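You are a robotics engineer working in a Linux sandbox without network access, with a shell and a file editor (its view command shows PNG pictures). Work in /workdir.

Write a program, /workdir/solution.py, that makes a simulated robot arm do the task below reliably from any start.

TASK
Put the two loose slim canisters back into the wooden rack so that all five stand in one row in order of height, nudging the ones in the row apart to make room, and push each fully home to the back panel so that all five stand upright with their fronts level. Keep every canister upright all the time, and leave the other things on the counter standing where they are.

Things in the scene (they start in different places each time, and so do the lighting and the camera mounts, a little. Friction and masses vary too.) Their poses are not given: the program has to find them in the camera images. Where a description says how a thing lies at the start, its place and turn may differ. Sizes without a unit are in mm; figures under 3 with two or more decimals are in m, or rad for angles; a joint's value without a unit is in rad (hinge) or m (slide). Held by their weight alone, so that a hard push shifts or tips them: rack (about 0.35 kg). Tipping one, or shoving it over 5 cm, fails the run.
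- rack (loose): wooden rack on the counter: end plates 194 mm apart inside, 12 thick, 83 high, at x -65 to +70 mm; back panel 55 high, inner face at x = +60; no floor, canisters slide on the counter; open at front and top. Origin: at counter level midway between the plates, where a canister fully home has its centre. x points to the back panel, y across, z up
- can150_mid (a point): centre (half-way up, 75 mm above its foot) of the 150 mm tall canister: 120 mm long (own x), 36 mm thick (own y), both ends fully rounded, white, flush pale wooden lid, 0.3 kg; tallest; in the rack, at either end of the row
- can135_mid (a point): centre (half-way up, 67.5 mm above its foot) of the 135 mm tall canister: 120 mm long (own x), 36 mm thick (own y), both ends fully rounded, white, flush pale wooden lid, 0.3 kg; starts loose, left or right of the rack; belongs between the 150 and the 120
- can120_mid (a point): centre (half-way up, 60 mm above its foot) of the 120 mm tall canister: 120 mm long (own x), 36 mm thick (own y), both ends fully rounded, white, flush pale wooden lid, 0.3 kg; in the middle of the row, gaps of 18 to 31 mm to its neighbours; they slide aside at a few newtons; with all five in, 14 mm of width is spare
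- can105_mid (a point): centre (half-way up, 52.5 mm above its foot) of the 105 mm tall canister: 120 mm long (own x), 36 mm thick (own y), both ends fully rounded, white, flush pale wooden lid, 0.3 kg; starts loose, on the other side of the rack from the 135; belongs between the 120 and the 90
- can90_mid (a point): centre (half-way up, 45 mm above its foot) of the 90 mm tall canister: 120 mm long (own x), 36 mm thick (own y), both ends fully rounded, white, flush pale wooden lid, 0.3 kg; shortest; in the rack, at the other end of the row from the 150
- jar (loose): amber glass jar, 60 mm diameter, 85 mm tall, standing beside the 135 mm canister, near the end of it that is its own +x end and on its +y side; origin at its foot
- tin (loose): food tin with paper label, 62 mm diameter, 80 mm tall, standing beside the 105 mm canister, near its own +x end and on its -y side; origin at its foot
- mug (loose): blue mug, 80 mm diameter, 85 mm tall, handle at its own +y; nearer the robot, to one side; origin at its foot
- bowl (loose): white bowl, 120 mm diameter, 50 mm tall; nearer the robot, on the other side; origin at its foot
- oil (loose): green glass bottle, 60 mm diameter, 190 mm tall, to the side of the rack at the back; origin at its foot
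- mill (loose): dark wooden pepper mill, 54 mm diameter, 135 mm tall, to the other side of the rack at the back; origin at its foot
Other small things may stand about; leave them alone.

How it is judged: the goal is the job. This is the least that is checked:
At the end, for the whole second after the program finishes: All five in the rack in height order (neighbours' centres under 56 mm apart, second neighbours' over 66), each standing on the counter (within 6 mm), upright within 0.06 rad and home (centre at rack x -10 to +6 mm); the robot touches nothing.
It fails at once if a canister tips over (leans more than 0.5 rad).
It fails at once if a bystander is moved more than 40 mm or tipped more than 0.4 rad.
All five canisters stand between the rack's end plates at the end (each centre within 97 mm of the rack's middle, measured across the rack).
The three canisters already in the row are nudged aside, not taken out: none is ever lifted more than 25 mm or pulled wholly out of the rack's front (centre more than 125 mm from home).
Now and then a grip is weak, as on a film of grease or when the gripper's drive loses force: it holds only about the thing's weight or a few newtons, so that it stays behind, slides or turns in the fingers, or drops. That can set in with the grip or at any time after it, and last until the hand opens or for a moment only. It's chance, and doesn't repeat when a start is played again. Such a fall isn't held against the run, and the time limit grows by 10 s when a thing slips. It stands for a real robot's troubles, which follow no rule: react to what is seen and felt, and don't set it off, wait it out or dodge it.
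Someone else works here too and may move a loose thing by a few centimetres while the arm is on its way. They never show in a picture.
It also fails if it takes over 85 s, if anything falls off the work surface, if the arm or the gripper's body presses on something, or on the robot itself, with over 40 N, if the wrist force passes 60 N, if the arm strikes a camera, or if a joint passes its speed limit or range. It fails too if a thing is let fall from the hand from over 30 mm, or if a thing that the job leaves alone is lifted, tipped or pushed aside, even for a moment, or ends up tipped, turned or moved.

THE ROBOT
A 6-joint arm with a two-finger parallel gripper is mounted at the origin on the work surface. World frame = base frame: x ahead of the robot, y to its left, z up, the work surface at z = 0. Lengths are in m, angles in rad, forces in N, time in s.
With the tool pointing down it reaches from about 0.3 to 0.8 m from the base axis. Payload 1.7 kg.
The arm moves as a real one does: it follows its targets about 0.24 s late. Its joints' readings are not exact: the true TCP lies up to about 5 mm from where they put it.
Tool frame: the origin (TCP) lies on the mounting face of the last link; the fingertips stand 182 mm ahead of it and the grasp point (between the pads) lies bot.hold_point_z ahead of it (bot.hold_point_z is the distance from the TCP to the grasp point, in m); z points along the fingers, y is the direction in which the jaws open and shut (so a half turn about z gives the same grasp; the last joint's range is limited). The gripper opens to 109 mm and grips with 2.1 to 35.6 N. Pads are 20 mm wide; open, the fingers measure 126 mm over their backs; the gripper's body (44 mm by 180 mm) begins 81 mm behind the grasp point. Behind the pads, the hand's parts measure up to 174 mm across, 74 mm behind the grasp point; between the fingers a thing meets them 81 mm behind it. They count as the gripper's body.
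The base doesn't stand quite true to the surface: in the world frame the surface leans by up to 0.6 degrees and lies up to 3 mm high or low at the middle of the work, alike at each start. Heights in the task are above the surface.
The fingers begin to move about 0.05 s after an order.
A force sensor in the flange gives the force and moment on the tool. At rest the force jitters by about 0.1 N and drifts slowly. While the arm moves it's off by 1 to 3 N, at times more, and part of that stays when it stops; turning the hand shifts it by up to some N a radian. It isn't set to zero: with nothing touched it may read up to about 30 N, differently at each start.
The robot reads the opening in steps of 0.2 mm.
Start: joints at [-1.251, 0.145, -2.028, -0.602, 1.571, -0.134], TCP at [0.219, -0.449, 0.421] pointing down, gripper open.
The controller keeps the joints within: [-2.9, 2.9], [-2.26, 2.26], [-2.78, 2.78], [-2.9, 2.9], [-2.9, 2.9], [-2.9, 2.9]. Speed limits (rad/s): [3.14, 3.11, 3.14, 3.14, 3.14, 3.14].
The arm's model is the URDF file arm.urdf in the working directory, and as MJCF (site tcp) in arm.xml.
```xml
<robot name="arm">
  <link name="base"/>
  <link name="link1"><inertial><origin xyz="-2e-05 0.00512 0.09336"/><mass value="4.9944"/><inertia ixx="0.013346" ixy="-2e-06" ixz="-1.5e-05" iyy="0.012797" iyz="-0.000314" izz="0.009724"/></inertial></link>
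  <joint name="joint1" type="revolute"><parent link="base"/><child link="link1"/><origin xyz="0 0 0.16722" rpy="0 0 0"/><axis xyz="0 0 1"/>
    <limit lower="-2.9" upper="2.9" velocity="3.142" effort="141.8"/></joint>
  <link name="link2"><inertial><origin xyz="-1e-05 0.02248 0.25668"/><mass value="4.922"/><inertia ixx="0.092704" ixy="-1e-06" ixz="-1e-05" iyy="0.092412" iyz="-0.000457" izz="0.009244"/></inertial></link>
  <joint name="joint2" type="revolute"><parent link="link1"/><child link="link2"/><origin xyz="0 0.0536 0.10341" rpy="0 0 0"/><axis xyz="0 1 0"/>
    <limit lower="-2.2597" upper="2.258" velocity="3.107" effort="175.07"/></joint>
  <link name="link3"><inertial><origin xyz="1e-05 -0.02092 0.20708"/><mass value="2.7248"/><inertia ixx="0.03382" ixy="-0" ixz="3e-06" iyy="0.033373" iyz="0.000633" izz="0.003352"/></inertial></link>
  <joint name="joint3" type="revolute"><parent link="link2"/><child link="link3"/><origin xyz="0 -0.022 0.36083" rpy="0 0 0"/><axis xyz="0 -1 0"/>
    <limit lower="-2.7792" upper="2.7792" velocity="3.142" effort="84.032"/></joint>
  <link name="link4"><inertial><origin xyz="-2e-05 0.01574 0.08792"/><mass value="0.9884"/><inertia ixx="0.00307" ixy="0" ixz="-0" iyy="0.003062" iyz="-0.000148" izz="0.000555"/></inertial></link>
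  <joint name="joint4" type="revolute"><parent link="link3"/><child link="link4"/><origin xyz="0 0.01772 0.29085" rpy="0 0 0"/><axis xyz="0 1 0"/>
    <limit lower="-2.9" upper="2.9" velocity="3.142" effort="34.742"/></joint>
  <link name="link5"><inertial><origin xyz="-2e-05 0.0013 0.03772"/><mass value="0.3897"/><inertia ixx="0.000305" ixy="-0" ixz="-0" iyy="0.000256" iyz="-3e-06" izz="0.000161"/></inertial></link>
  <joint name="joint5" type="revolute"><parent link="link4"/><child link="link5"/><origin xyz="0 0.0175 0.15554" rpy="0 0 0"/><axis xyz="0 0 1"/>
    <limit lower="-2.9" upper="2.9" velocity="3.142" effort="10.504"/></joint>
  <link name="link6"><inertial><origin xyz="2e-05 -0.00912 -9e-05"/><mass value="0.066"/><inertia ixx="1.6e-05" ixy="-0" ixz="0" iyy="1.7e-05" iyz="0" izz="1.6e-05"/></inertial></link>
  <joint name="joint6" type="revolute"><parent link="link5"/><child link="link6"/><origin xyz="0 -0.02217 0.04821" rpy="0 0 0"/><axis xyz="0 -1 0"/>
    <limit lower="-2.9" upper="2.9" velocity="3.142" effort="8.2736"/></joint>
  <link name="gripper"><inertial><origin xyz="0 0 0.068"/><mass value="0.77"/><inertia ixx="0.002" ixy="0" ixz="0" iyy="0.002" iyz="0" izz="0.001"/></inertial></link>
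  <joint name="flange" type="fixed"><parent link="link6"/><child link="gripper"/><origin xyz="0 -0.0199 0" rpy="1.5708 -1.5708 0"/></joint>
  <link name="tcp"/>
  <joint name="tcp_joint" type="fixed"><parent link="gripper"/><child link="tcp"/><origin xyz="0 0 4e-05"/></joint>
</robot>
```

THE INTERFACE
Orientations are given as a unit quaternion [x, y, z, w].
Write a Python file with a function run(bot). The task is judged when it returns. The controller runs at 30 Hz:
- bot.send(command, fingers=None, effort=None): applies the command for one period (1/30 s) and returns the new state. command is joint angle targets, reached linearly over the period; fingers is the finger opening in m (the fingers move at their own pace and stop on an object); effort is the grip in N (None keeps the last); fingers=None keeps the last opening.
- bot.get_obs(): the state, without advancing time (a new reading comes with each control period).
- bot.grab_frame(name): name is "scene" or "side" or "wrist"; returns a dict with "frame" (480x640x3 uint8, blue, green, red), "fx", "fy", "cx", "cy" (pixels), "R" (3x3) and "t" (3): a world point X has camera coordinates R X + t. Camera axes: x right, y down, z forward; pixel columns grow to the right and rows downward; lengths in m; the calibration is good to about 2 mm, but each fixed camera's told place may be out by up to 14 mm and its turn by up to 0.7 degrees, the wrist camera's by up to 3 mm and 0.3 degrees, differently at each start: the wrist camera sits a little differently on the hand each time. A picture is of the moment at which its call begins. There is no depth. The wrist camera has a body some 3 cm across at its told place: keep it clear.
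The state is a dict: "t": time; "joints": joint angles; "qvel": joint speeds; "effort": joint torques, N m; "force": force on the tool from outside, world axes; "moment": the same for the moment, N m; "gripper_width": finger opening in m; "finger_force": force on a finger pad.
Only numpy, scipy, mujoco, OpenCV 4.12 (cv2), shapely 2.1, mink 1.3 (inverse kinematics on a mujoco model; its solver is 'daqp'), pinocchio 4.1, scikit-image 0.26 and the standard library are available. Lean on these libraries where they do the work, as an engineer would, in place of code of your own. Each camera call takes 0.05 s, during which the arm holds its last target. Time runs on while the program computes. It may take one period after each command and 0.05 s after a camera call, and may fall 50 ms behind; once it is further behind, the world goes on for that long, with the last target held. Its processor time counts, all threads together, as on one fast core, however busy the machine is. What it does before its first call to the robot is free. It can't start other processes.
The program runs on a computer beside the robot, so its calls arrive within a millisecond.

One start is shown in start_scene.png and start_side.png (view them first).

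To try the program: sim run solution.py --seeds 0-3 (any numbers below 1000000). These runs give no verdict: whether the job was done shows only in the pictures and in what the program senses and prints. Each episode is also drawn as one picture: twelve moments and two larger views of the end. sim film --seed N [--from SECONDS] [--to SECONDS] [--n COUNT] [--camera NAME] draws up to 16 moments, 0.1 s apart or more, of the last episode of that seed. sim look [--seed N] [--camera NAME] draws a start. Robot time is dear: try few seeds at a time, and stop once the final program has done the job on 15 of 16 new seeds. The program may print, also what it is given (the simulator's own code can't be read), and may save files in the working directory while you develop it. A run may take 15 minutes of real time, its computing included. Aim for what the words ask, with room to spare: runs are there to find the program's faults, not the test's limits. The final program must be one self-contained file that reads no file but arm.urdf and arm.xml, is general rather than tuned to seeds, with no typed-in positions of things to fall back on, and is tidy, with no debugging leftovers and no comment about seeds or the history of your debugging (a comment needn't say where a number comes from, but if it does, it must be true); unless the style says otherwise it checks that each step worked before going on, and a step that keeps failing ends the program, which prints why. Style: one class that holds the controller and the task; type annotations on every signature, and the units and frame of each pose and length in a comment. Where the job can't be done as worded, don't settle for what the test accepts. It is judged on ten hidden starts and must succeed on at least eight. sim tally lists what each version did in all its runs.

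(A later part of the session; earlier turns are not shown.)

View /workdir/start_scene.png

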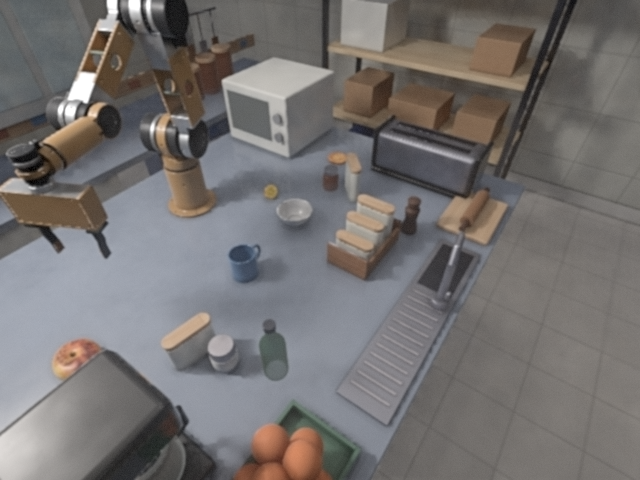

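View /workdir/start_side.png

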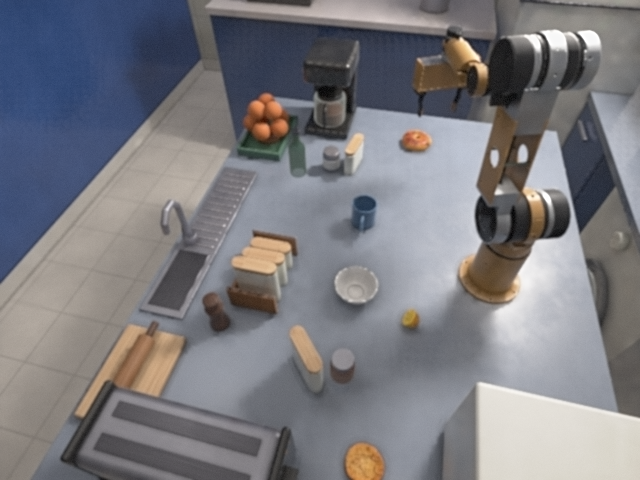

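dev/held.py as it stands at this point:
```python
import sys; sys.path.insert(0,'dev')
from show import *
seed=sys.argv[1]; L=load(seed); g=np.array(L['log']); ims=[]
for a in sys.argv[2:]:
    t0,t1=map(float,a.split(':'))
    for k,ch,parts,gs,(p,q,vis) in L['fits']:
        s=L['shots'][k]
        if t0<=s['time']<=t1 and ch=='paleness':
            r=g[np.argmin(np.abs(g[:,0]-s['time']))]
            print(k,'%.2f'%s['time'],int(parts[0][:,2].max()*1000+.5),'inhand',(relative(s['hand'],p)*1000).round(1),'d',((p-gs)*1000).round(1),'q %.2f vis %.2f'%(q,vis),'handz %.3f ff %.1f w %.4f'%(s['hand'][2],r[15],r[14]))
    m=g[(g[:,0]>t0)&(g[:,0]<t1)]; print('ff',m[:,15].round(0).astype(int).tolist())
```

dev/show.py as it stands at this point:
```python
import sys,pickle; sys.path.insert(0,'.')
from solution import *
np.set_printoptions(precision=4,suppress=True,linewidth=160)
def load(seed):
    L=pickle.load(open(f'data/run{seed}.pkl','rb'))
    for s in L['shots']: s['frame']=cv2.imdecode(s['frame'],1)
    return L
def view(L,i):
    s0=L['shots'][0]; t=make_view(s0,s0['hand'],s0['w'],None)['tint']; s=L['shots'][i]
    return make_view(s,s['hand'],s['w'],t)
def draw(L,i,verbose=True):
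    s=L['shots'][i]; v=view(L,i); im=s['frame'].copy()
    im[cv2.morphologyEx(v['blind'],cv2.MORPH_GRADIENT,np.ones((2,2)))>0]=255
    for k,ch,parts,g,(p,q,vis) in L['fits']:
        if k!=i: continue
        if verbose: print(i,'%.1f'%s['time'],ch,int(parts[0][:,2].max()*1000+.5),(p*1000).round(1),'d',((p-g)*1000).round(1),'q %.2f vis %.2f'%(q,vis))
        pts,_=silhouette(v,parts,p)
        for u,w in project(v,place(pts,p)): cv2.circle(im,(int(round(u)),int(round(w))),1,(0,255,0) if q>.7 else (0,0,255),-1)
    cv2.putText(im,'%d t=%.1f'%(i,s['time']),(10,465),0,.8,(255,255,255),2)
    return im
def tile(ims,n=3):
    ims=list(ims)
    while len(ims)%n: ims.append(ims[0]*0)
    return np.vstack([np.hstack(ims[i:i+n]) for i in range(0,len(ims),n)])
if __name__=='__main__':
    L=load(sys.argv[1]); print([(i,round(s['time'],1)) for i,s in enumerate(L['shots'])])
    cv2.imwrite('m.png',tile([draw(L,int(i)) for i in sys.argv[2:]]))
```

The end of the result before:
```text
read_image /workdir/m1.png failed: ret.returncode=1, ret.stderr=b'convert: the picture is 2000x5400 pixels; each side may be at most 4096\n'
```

```bash
cd /workdir; python dev/held.py 3 24.3:26.2 | cut -c1-170; python dev/held.py 4 23.6:25| cut -c1-170; python dev/held.py 5 23:24.5| cut -c1-170; python dev/held.py 7 42:44| cut -c1-170;  python - <<'E'
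import sys; sys.path.insert(0,'dev')
from show import *
L=load(6);T=[s['time'] for s in L['shots']]
at=lambda t:int(np.argmin(np.abs(np.array(T)-t)))
ims=[draw(L,k) for k in (at(5.5),at(8.3),at(8.5),at(9.6),at(13.5),at(16),at(18.3),at(48.5)-1,at(48.5))]
cv2.imwrite('m.png',tile(ims))
E
```

View /workdir/m.png

```text
48 24.53 105 inhand [  0.1   0.2 -81.    0.4] d [-0.1  0.1 -0.1 -1.8] q 1.00 vis 0.35 handz 0.095 ff 30.0 w 0.0358
49 24.78 105 inhand [  0.1   0.1 -81.1   4. ] d [ 0.   0.  -0.1  1.8] q 1.00 vis 0.35 handz 0.095 ff 30.0 w 0.0358
50 25.03 105 inhand [  0.1  -0.4 -80.3  13. ] d [ 0.3 -0.4  0.7 10.7] q 1.00 vis 0.35 handz 0.092 ff 30.0 w 0.0358
51 25.28 105 inhand [  0.5  -0.1 -86.6   8. ] d [ 0.5  0.  -5.6  5.8] q 1.00 vis 0.37 handz 0.094 ff 24.1 w 0.0358
52 25.73 105 inhand [  0.5  -0.  -88.2   9.1] d [ 0.4  0.  -7.2  6.9] q 1.00 vis 0.38 handz 0.095 ff 30.0 w 0.0358
ff [30, 30, 30, 30, 30, 30, 30, 30, 30, 30, 30, 30, 30, 30, 30, 30, 30, 30, 28, 25, 24, 24, 24, 24, 24, 24, 24, 24, 24, 24, 24, 30, 30, 30, 30, 30, 10, 10, 10, 10, 10, 10
47 23.82 135 inhand [  26.1    0.3 -111.8   -2.4] d [-0.1  0.4 -0.1 -0.2] q 1.00 vis 0.55 handz 0.111 ff 30.0 w 0.0358
48 24.38 135 inhand [  26.9    0.4 -117.7    1. ] d [ 0.8  0.2 -5.9  3.4] q 1.00 vis 0.59 handz 0.117 ff 21.3 w 0.0360
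49 24.43 135 inhand [  26.6    0.4 -118.3    0.5] d [ 0.5  0.2 -6.5  2.9] q 1.00 vis 0.58 handz 0.118 ff 21.3 w 0.0360
ff [0, 0, 0, 0, 0, 30, 30, 30, 30, 25, 22, 22, 21, 21, 21, 21, 21, 21, 21, 21, 21, 21, 10, 10, 10, 10, 10, 10, 10, 10, 10, 10, 10, 10, 10, 10, 10]
47 23.29 105 inhand [ 26.7  -0.5 -81.7   2.9] d [-0.1 -0.1  0.2  1.2] q 1.00 vis 0.55 handz 0.082 ff 30.0 w 0.0358
48 23.84 105 inhand [ 27.5  -0.6 -87.9  -5.4] d [ 0.6 -0.5 -6.1 -8.4] q 0.94 vis 0.61 handz 0.089 ff 30.0 w 0.0358
49 23.89 105 inhand [ 27.5  -0.6 -87.9  -5.9] d [ 0.6 -0.5 -6.2 -8.8] q 0.94 vis 0.61 handz 0.089 ff 30.0 w 0.0358
ff [0, 0, 0, 0, 0, 0, 30, 30, 30, 30, 30, 30, 30, 30, 30, 30, 30, 30, 30, 30, 30, 30, 30, 10, 10, 10, 10, 10, 10, 10, 10, 10, 10, 10, 10, 10, 10, 10, 10]
88 42.09 135 inhand [  26.     1.3 -111.6    1.4] d [ 0.  -0.  -0.3  0.6] q 1.00 vis 0.54 handz 0.122 ff 30.0 w 0.0358
89 42.34 135 inhand [  26.     1.2 -111.3    2.1] d [-0.1 -0.  -0.   1.2] q 1.00 vis 0.54 handz 0.124 ff 30.0 w 0.0358
90 42.59 135 inhand [  26.1    1.3 -111.8    1.1] d [ 0.1 -0.1 -0.5  0.2] q 1.00 vis 0.55 handz 0.121 ff 30.0 w 0.0358
91 42.84 135 inhand [  27.1    1.3 -117.     0.1] d [ 0.5 -1.  -5.7 -0.7] q 0.95 vis 0.60 handz 0.122 ff 30.0 w 0.0358
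92 43.29 135 inhand [  27.1    1.3 -116.9   -0.6] d [ 0.4 -1.  -5.6 -1.5] q 0.97 vis 0.58 handz 0.123 ff 30.0 w 0.0358
ff [30, 30, 30, 30, 30, 30, 30, 30, 30, 30, 30, 30, 30, 30, 30, 30, 30, 30, 26, 30, 30, 30, 30, 30, 30, 30, 30, 30, 30, 30, 30, 30, 30, 10, 10, 10, 10, 10, 10, 10, 10, 10
9 5.5 paleness 150 [599.2 -96.6   4.9 -60. ] d [-0.2  0.  -0.1  0. ] q 0.95 vis 1.00
9 5.5 paleness 120 [602.6 -43.8  -1.8 -65.9] d [-1.3  0.1 -0.3 -5.7] q 0.82 vis 1.00
9 5.5 paleness 90 [609.5  21.3   4.5 -63.4] d [-0.5  0.5  0.6  1.1] q 1.00 vis 1.00
9 5.5 warmth 83 [606.8 -38.6   2.6 -63.5] d [ 2.8  5.3  0.  -3.3] q 0.97 vis 0.55
9 5.5 warmth 83 [606.3 -47.    2.6 -62. ] d [ 3.1  8.8  0.  -1.7] q 0.85 vis 0.42
9 5.5 warmth 83 [606.8 -38.6   2.6 -63.5] d [ 2.1 -6.7  0.  -3.3] q 0.97 vis 0.55
16 8.2 paleness 150 [598.9 -95.7   2.  -62.7] d [ 0.  -0.   0.2 -1.1] q 1.00 vis 0.64
17 8.5 paleness 150 [598.9 -96.1   3.7 -66.6] d [ 0.  -0.5  1.8 -4. ] q 1.00 vis 0.36
19 9.3 paleness 150 [ 597.9 -124.3   16.1   30.3] d [ 0.1 -4.2  6.2 92.9] q 0.76 vis 0.37
26 13.5 paleness 120 [604.2 -41.    3.9 -62.3] d [ 0.   0.2  1.7 -2.8] q 1.00 vis 0.37
28 15.5 paleness 120 [603.7 -39.9   6.4 -57.6] d [-0.  -0.1 -0.8  1.7] q 1.00 vis 0.37
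29 18.4 paleness 150 [ 602.1 -116.6    5.6 -125.4] d [ -1.1   3.8   1.8 -63. ] q 0.97 vis 1.00
29 18.4 paleness 120 [606.1 -40.3   3.4 -59.5] d [ 0.  -0.9 -0.4 -1. ] q 0.85 vis 1.00
29 18.4 paleness 90 [613.   38.3  11.1 -60. ] d [ 2.5 -0.5  8.5 -1.3] q 0.87 vis 1.00
29 18.4 warmth 83 [605.9 -40.3   6.7 -57.3] d [-0.3 -0.7  0.   1.4] q 0.94 vis 0.37
29 18.4 warmth 83 [605.9 -40.3   6.7 -57.3] d [ 0.4 11.3  0.   1.4] q 0.95 vis 0.37
29 18.4 warmth 83 [605.9 -40.3   6.7 -57.3] d [ -1.  -12.7   0.    1.4] q 0.94 vis 0.37
107 48.4 paleness 105 [490.9   4.9  13.5 -63.1] d [ 0.2 -0.2 -1.2  1.5] q 1.00 vis 0.55
108 48.5 paleness 120 [606.7 -40.1   5.  -57. ] d [0.4 1.1 0.  0. ] q 0.60 vis 0.23
108 48.5 paleness 90 [610.8  36.5  11.2 -59.4] d [-2.3 -1.7  0.   0. ] q 0.69 vis 0.29
```

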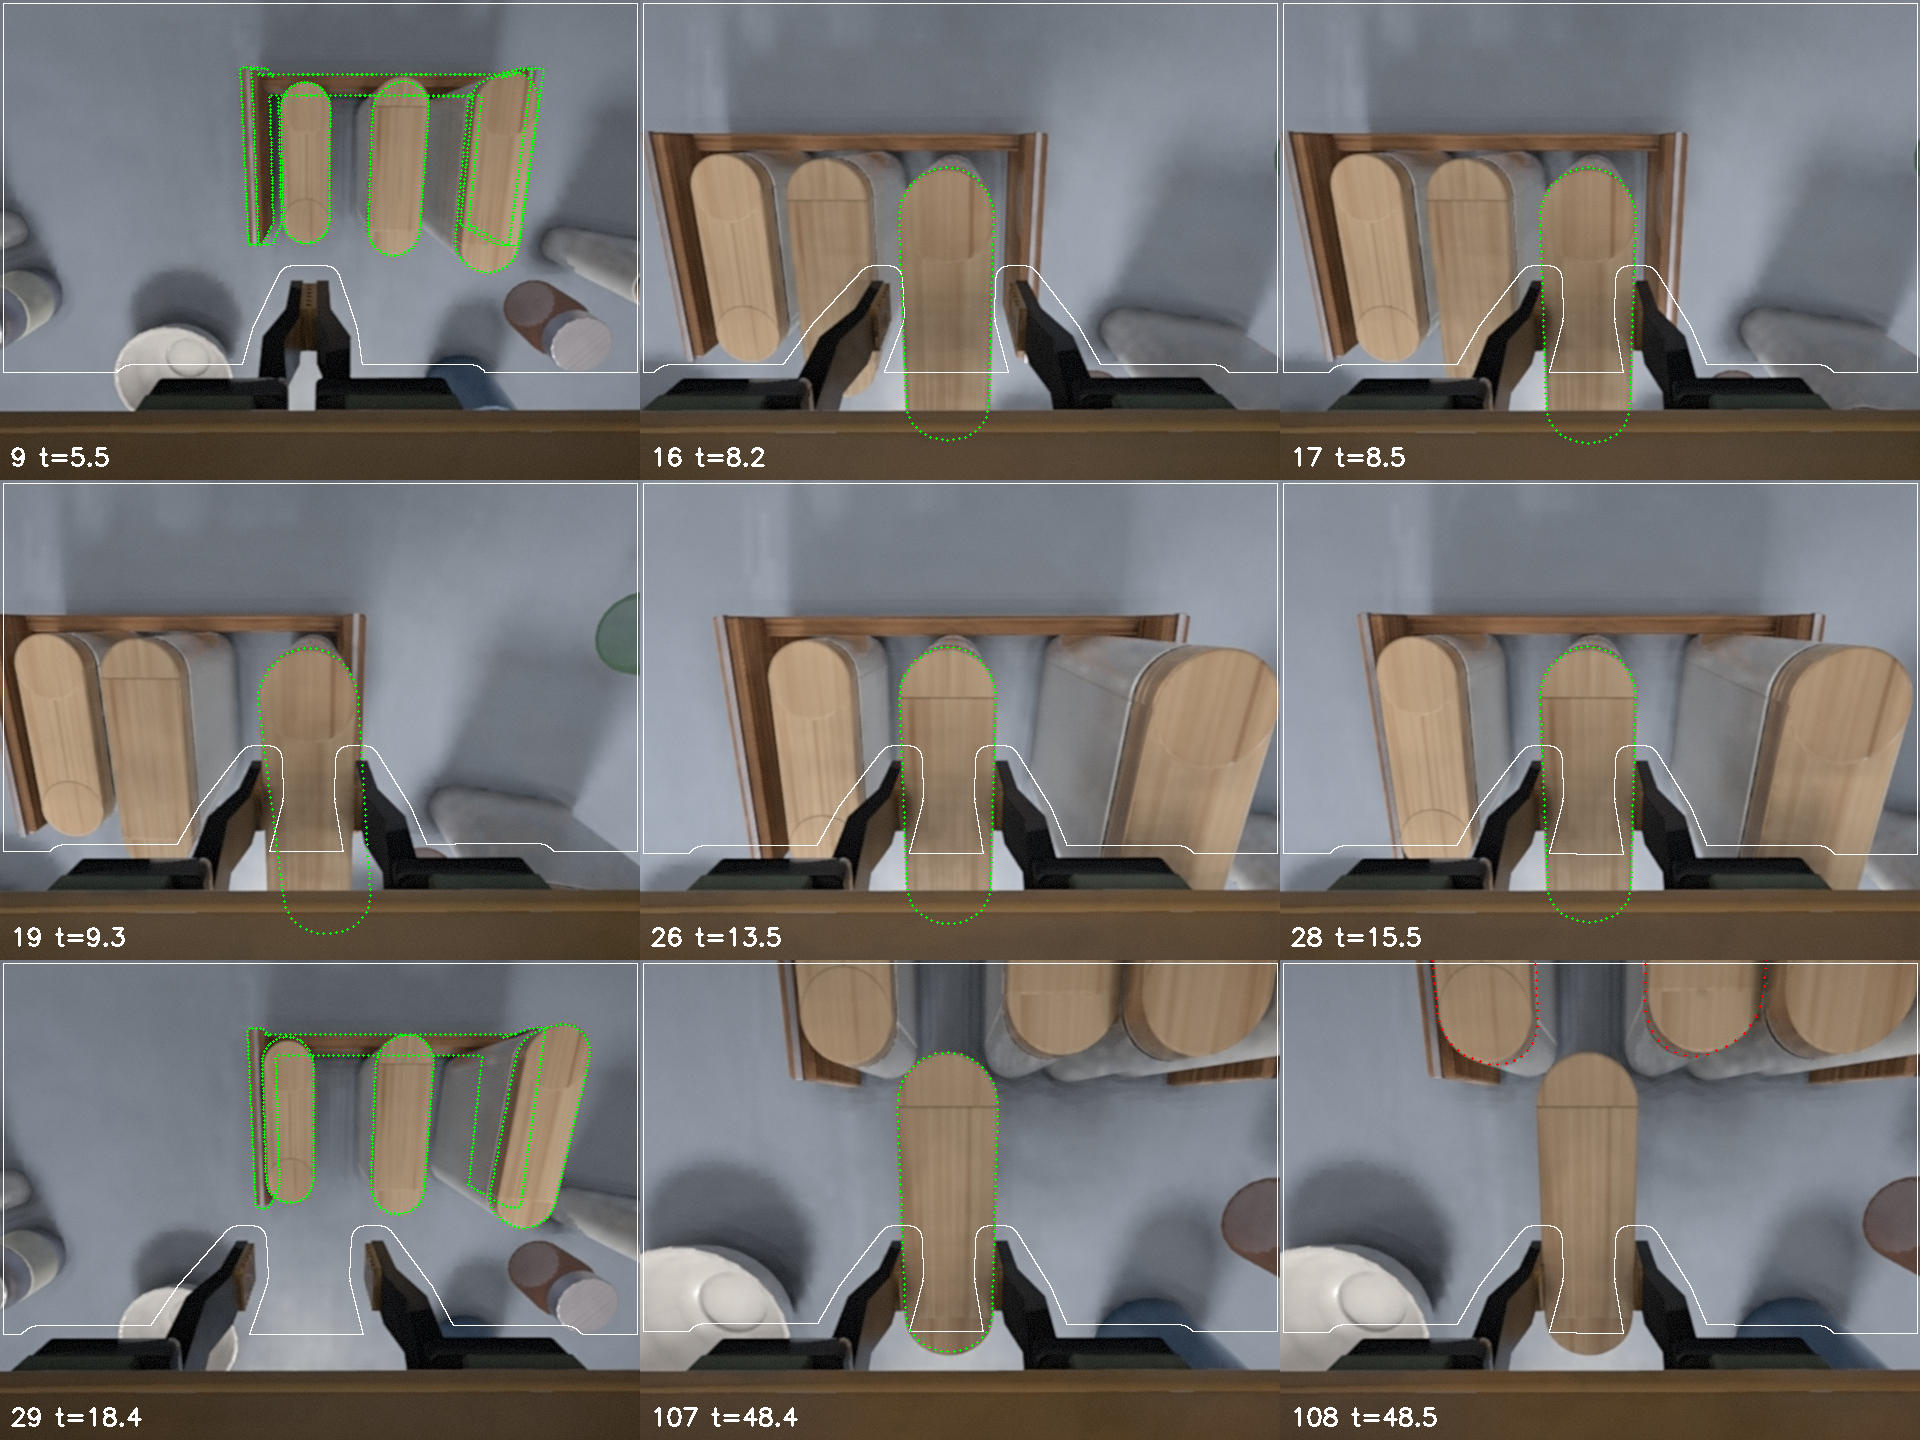

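```bash
cd /workdir; cat > dev/hue.py <<'E'
import sys; sys.path.insert(0,'dev')
from show import *
for seed in sys.argv[1:]:
    L=load(seed); lid=[];rk=[]
    for k,ch,parts,gs,(p,q,vis) in L['fits']:
        if ch=='warmth' and q>.6 and np.abs(p-gs)[:2].max()<0.004:
            v=view(L,k); m=np.zeros((480,640),np.uint8); c=m.copy(); b=m.copy()
            for part in parts: paint(m,v,place(part,p),0)
            fl=[f for f in L['fits'] if f[0]==k and f[1]=='paleness' and f[4][1]>.7]
            if len(fl)<3: continue
            for f in fl:
                h=f[2][0][:,2].max(); paint(c,v,place(canister_slab(h,h),f[4][0]),0); paint(b,v,place(canister_slab(0,h),f[4][0]),5)
            c=cv2.erode(c,np.ones((9,9)))>0; m=(cv2.erode(m,np.ones((5,5)))>0)&(b==0)&(v['light']>70)
            lid.append(np.c_[v['warmth'][c],v['greenness'][c],v['light'][c]]); rk.append(np.c_[v['warmth'][m],v['greenness'][m],v['light'][m]])
    f=lambda a:'w %s g %s g/w %s L %s'%(*[np.percentile(x,(3,50,97)).round(3) for x in (a[:,0],a[:,1],a[:,1]/a[:,0])],np.percentile(a[:,2],(3,50,97)).round())
    a=np.concatenate(rk); print(seed,v['tint'].round(3),'\n  lid ',f(np.concatenate(lid)),'\n  rack',f(a[a[:,0]>.3]))
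E
python dev/hue.py 0 1 2 3 4 5 6 7
```

```text
0 [-0.109 -0.009] 
  lid  w [0.457 0.515 0.574] g [0.011 0.018 0.025] g/w [0.02  0.036 0.047] L [127. 158. 180.] 
  rack w [0.321 0.583 0.716] g [-0.031 -0.015  0.003] g/w [-0.079 -0.029  0.004] L [ 72.  96. 144.]
1 [-0.121 -0.009] 
  lid  w [0.452 0.493 0.555] g [0.038 0.046 0.054] g/w [0.076 0.091 0.114] L [119. 174. 187.] 
  rack w [0.312 0.479 0.56 ] g [-0.032 -0.019 -0.004] g/w [-0.077 -0.042 -0.009] L [ 75.  97. 121.]
2 [-0.1   -0.022] 
  lid  w [0.472 0.52  0.593] g [0.044 0.052 0.059] g/w [0.081 0.097 0.118] L [130. 160. 178.] 
  rack w [0.317 0.573 0.718] g [-0.017  0.004  0.021] g/w [-0.043  0.008  0.032] L [ 71. 114. 147.]
3 [-0.112 -0.01 ] 
  lid  w [0.444 0.505 0.557] g [0.034 0.042 0.049] g/w [0.067 0.083 0.1  ] L [150. 166. 184.] 
  rack w [0.316 0.525 0.622] g [-0.029 -0.014 -0.   ] g/w [-0.079 -0.027 -0.001] L [ 73. 104. 127.]
4 [-0.111 -0.004] 
  lid  w [0.445 0.513 0.584] g [0.025 0.034 0.043] g/w [0.049 0.065 0.085] L [123. 144. 186.] 
  rack w [0.309 0.461 0.582] g [-0.032 -0.019 -0.003] g/w [-0.092 -0.043 -0.005] L [ 84. 119. 150.]
5 [-0.104 -0.019] 
  lid  w [0.418 0.482 0.534] g [0.042 0.05  0.063] g/w [0.084 0.107 0.131] L [104. 150. 182.] 
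  rack w [0.307 0.464 0.608] g [-0.03  -0.017  0.003] g/w [-0.088 -0.038  0.006] L [ 72. 100. 125.]
6 [-0.126 -0.009] 
  lid  w [0.453 0.486 0.529] g [0.024 0.032 0.04 ] g/w [0.049 0.066 0.083] L [122. 143. 164.] 
  rack w [0.322 0.552 0.754] g [-0.023 -0.003  0.02 ] g/w [-0.064 -0.005  0.027] L [ 72.  86. 116.]
7 [-0.123 -0.009] 
  lid  w [0.479 0.522 0.573] g [0.035 0.043 0.05 ] g/w [0.064 0.082 0.1  ] L [141. 162. 176.] 
  rack w [0.316 0.488 0.584] g [-0.026 -0.013  0.   ] g/w [-0.063 -0.026  0.001] L [ 77. 107. 132.]
```

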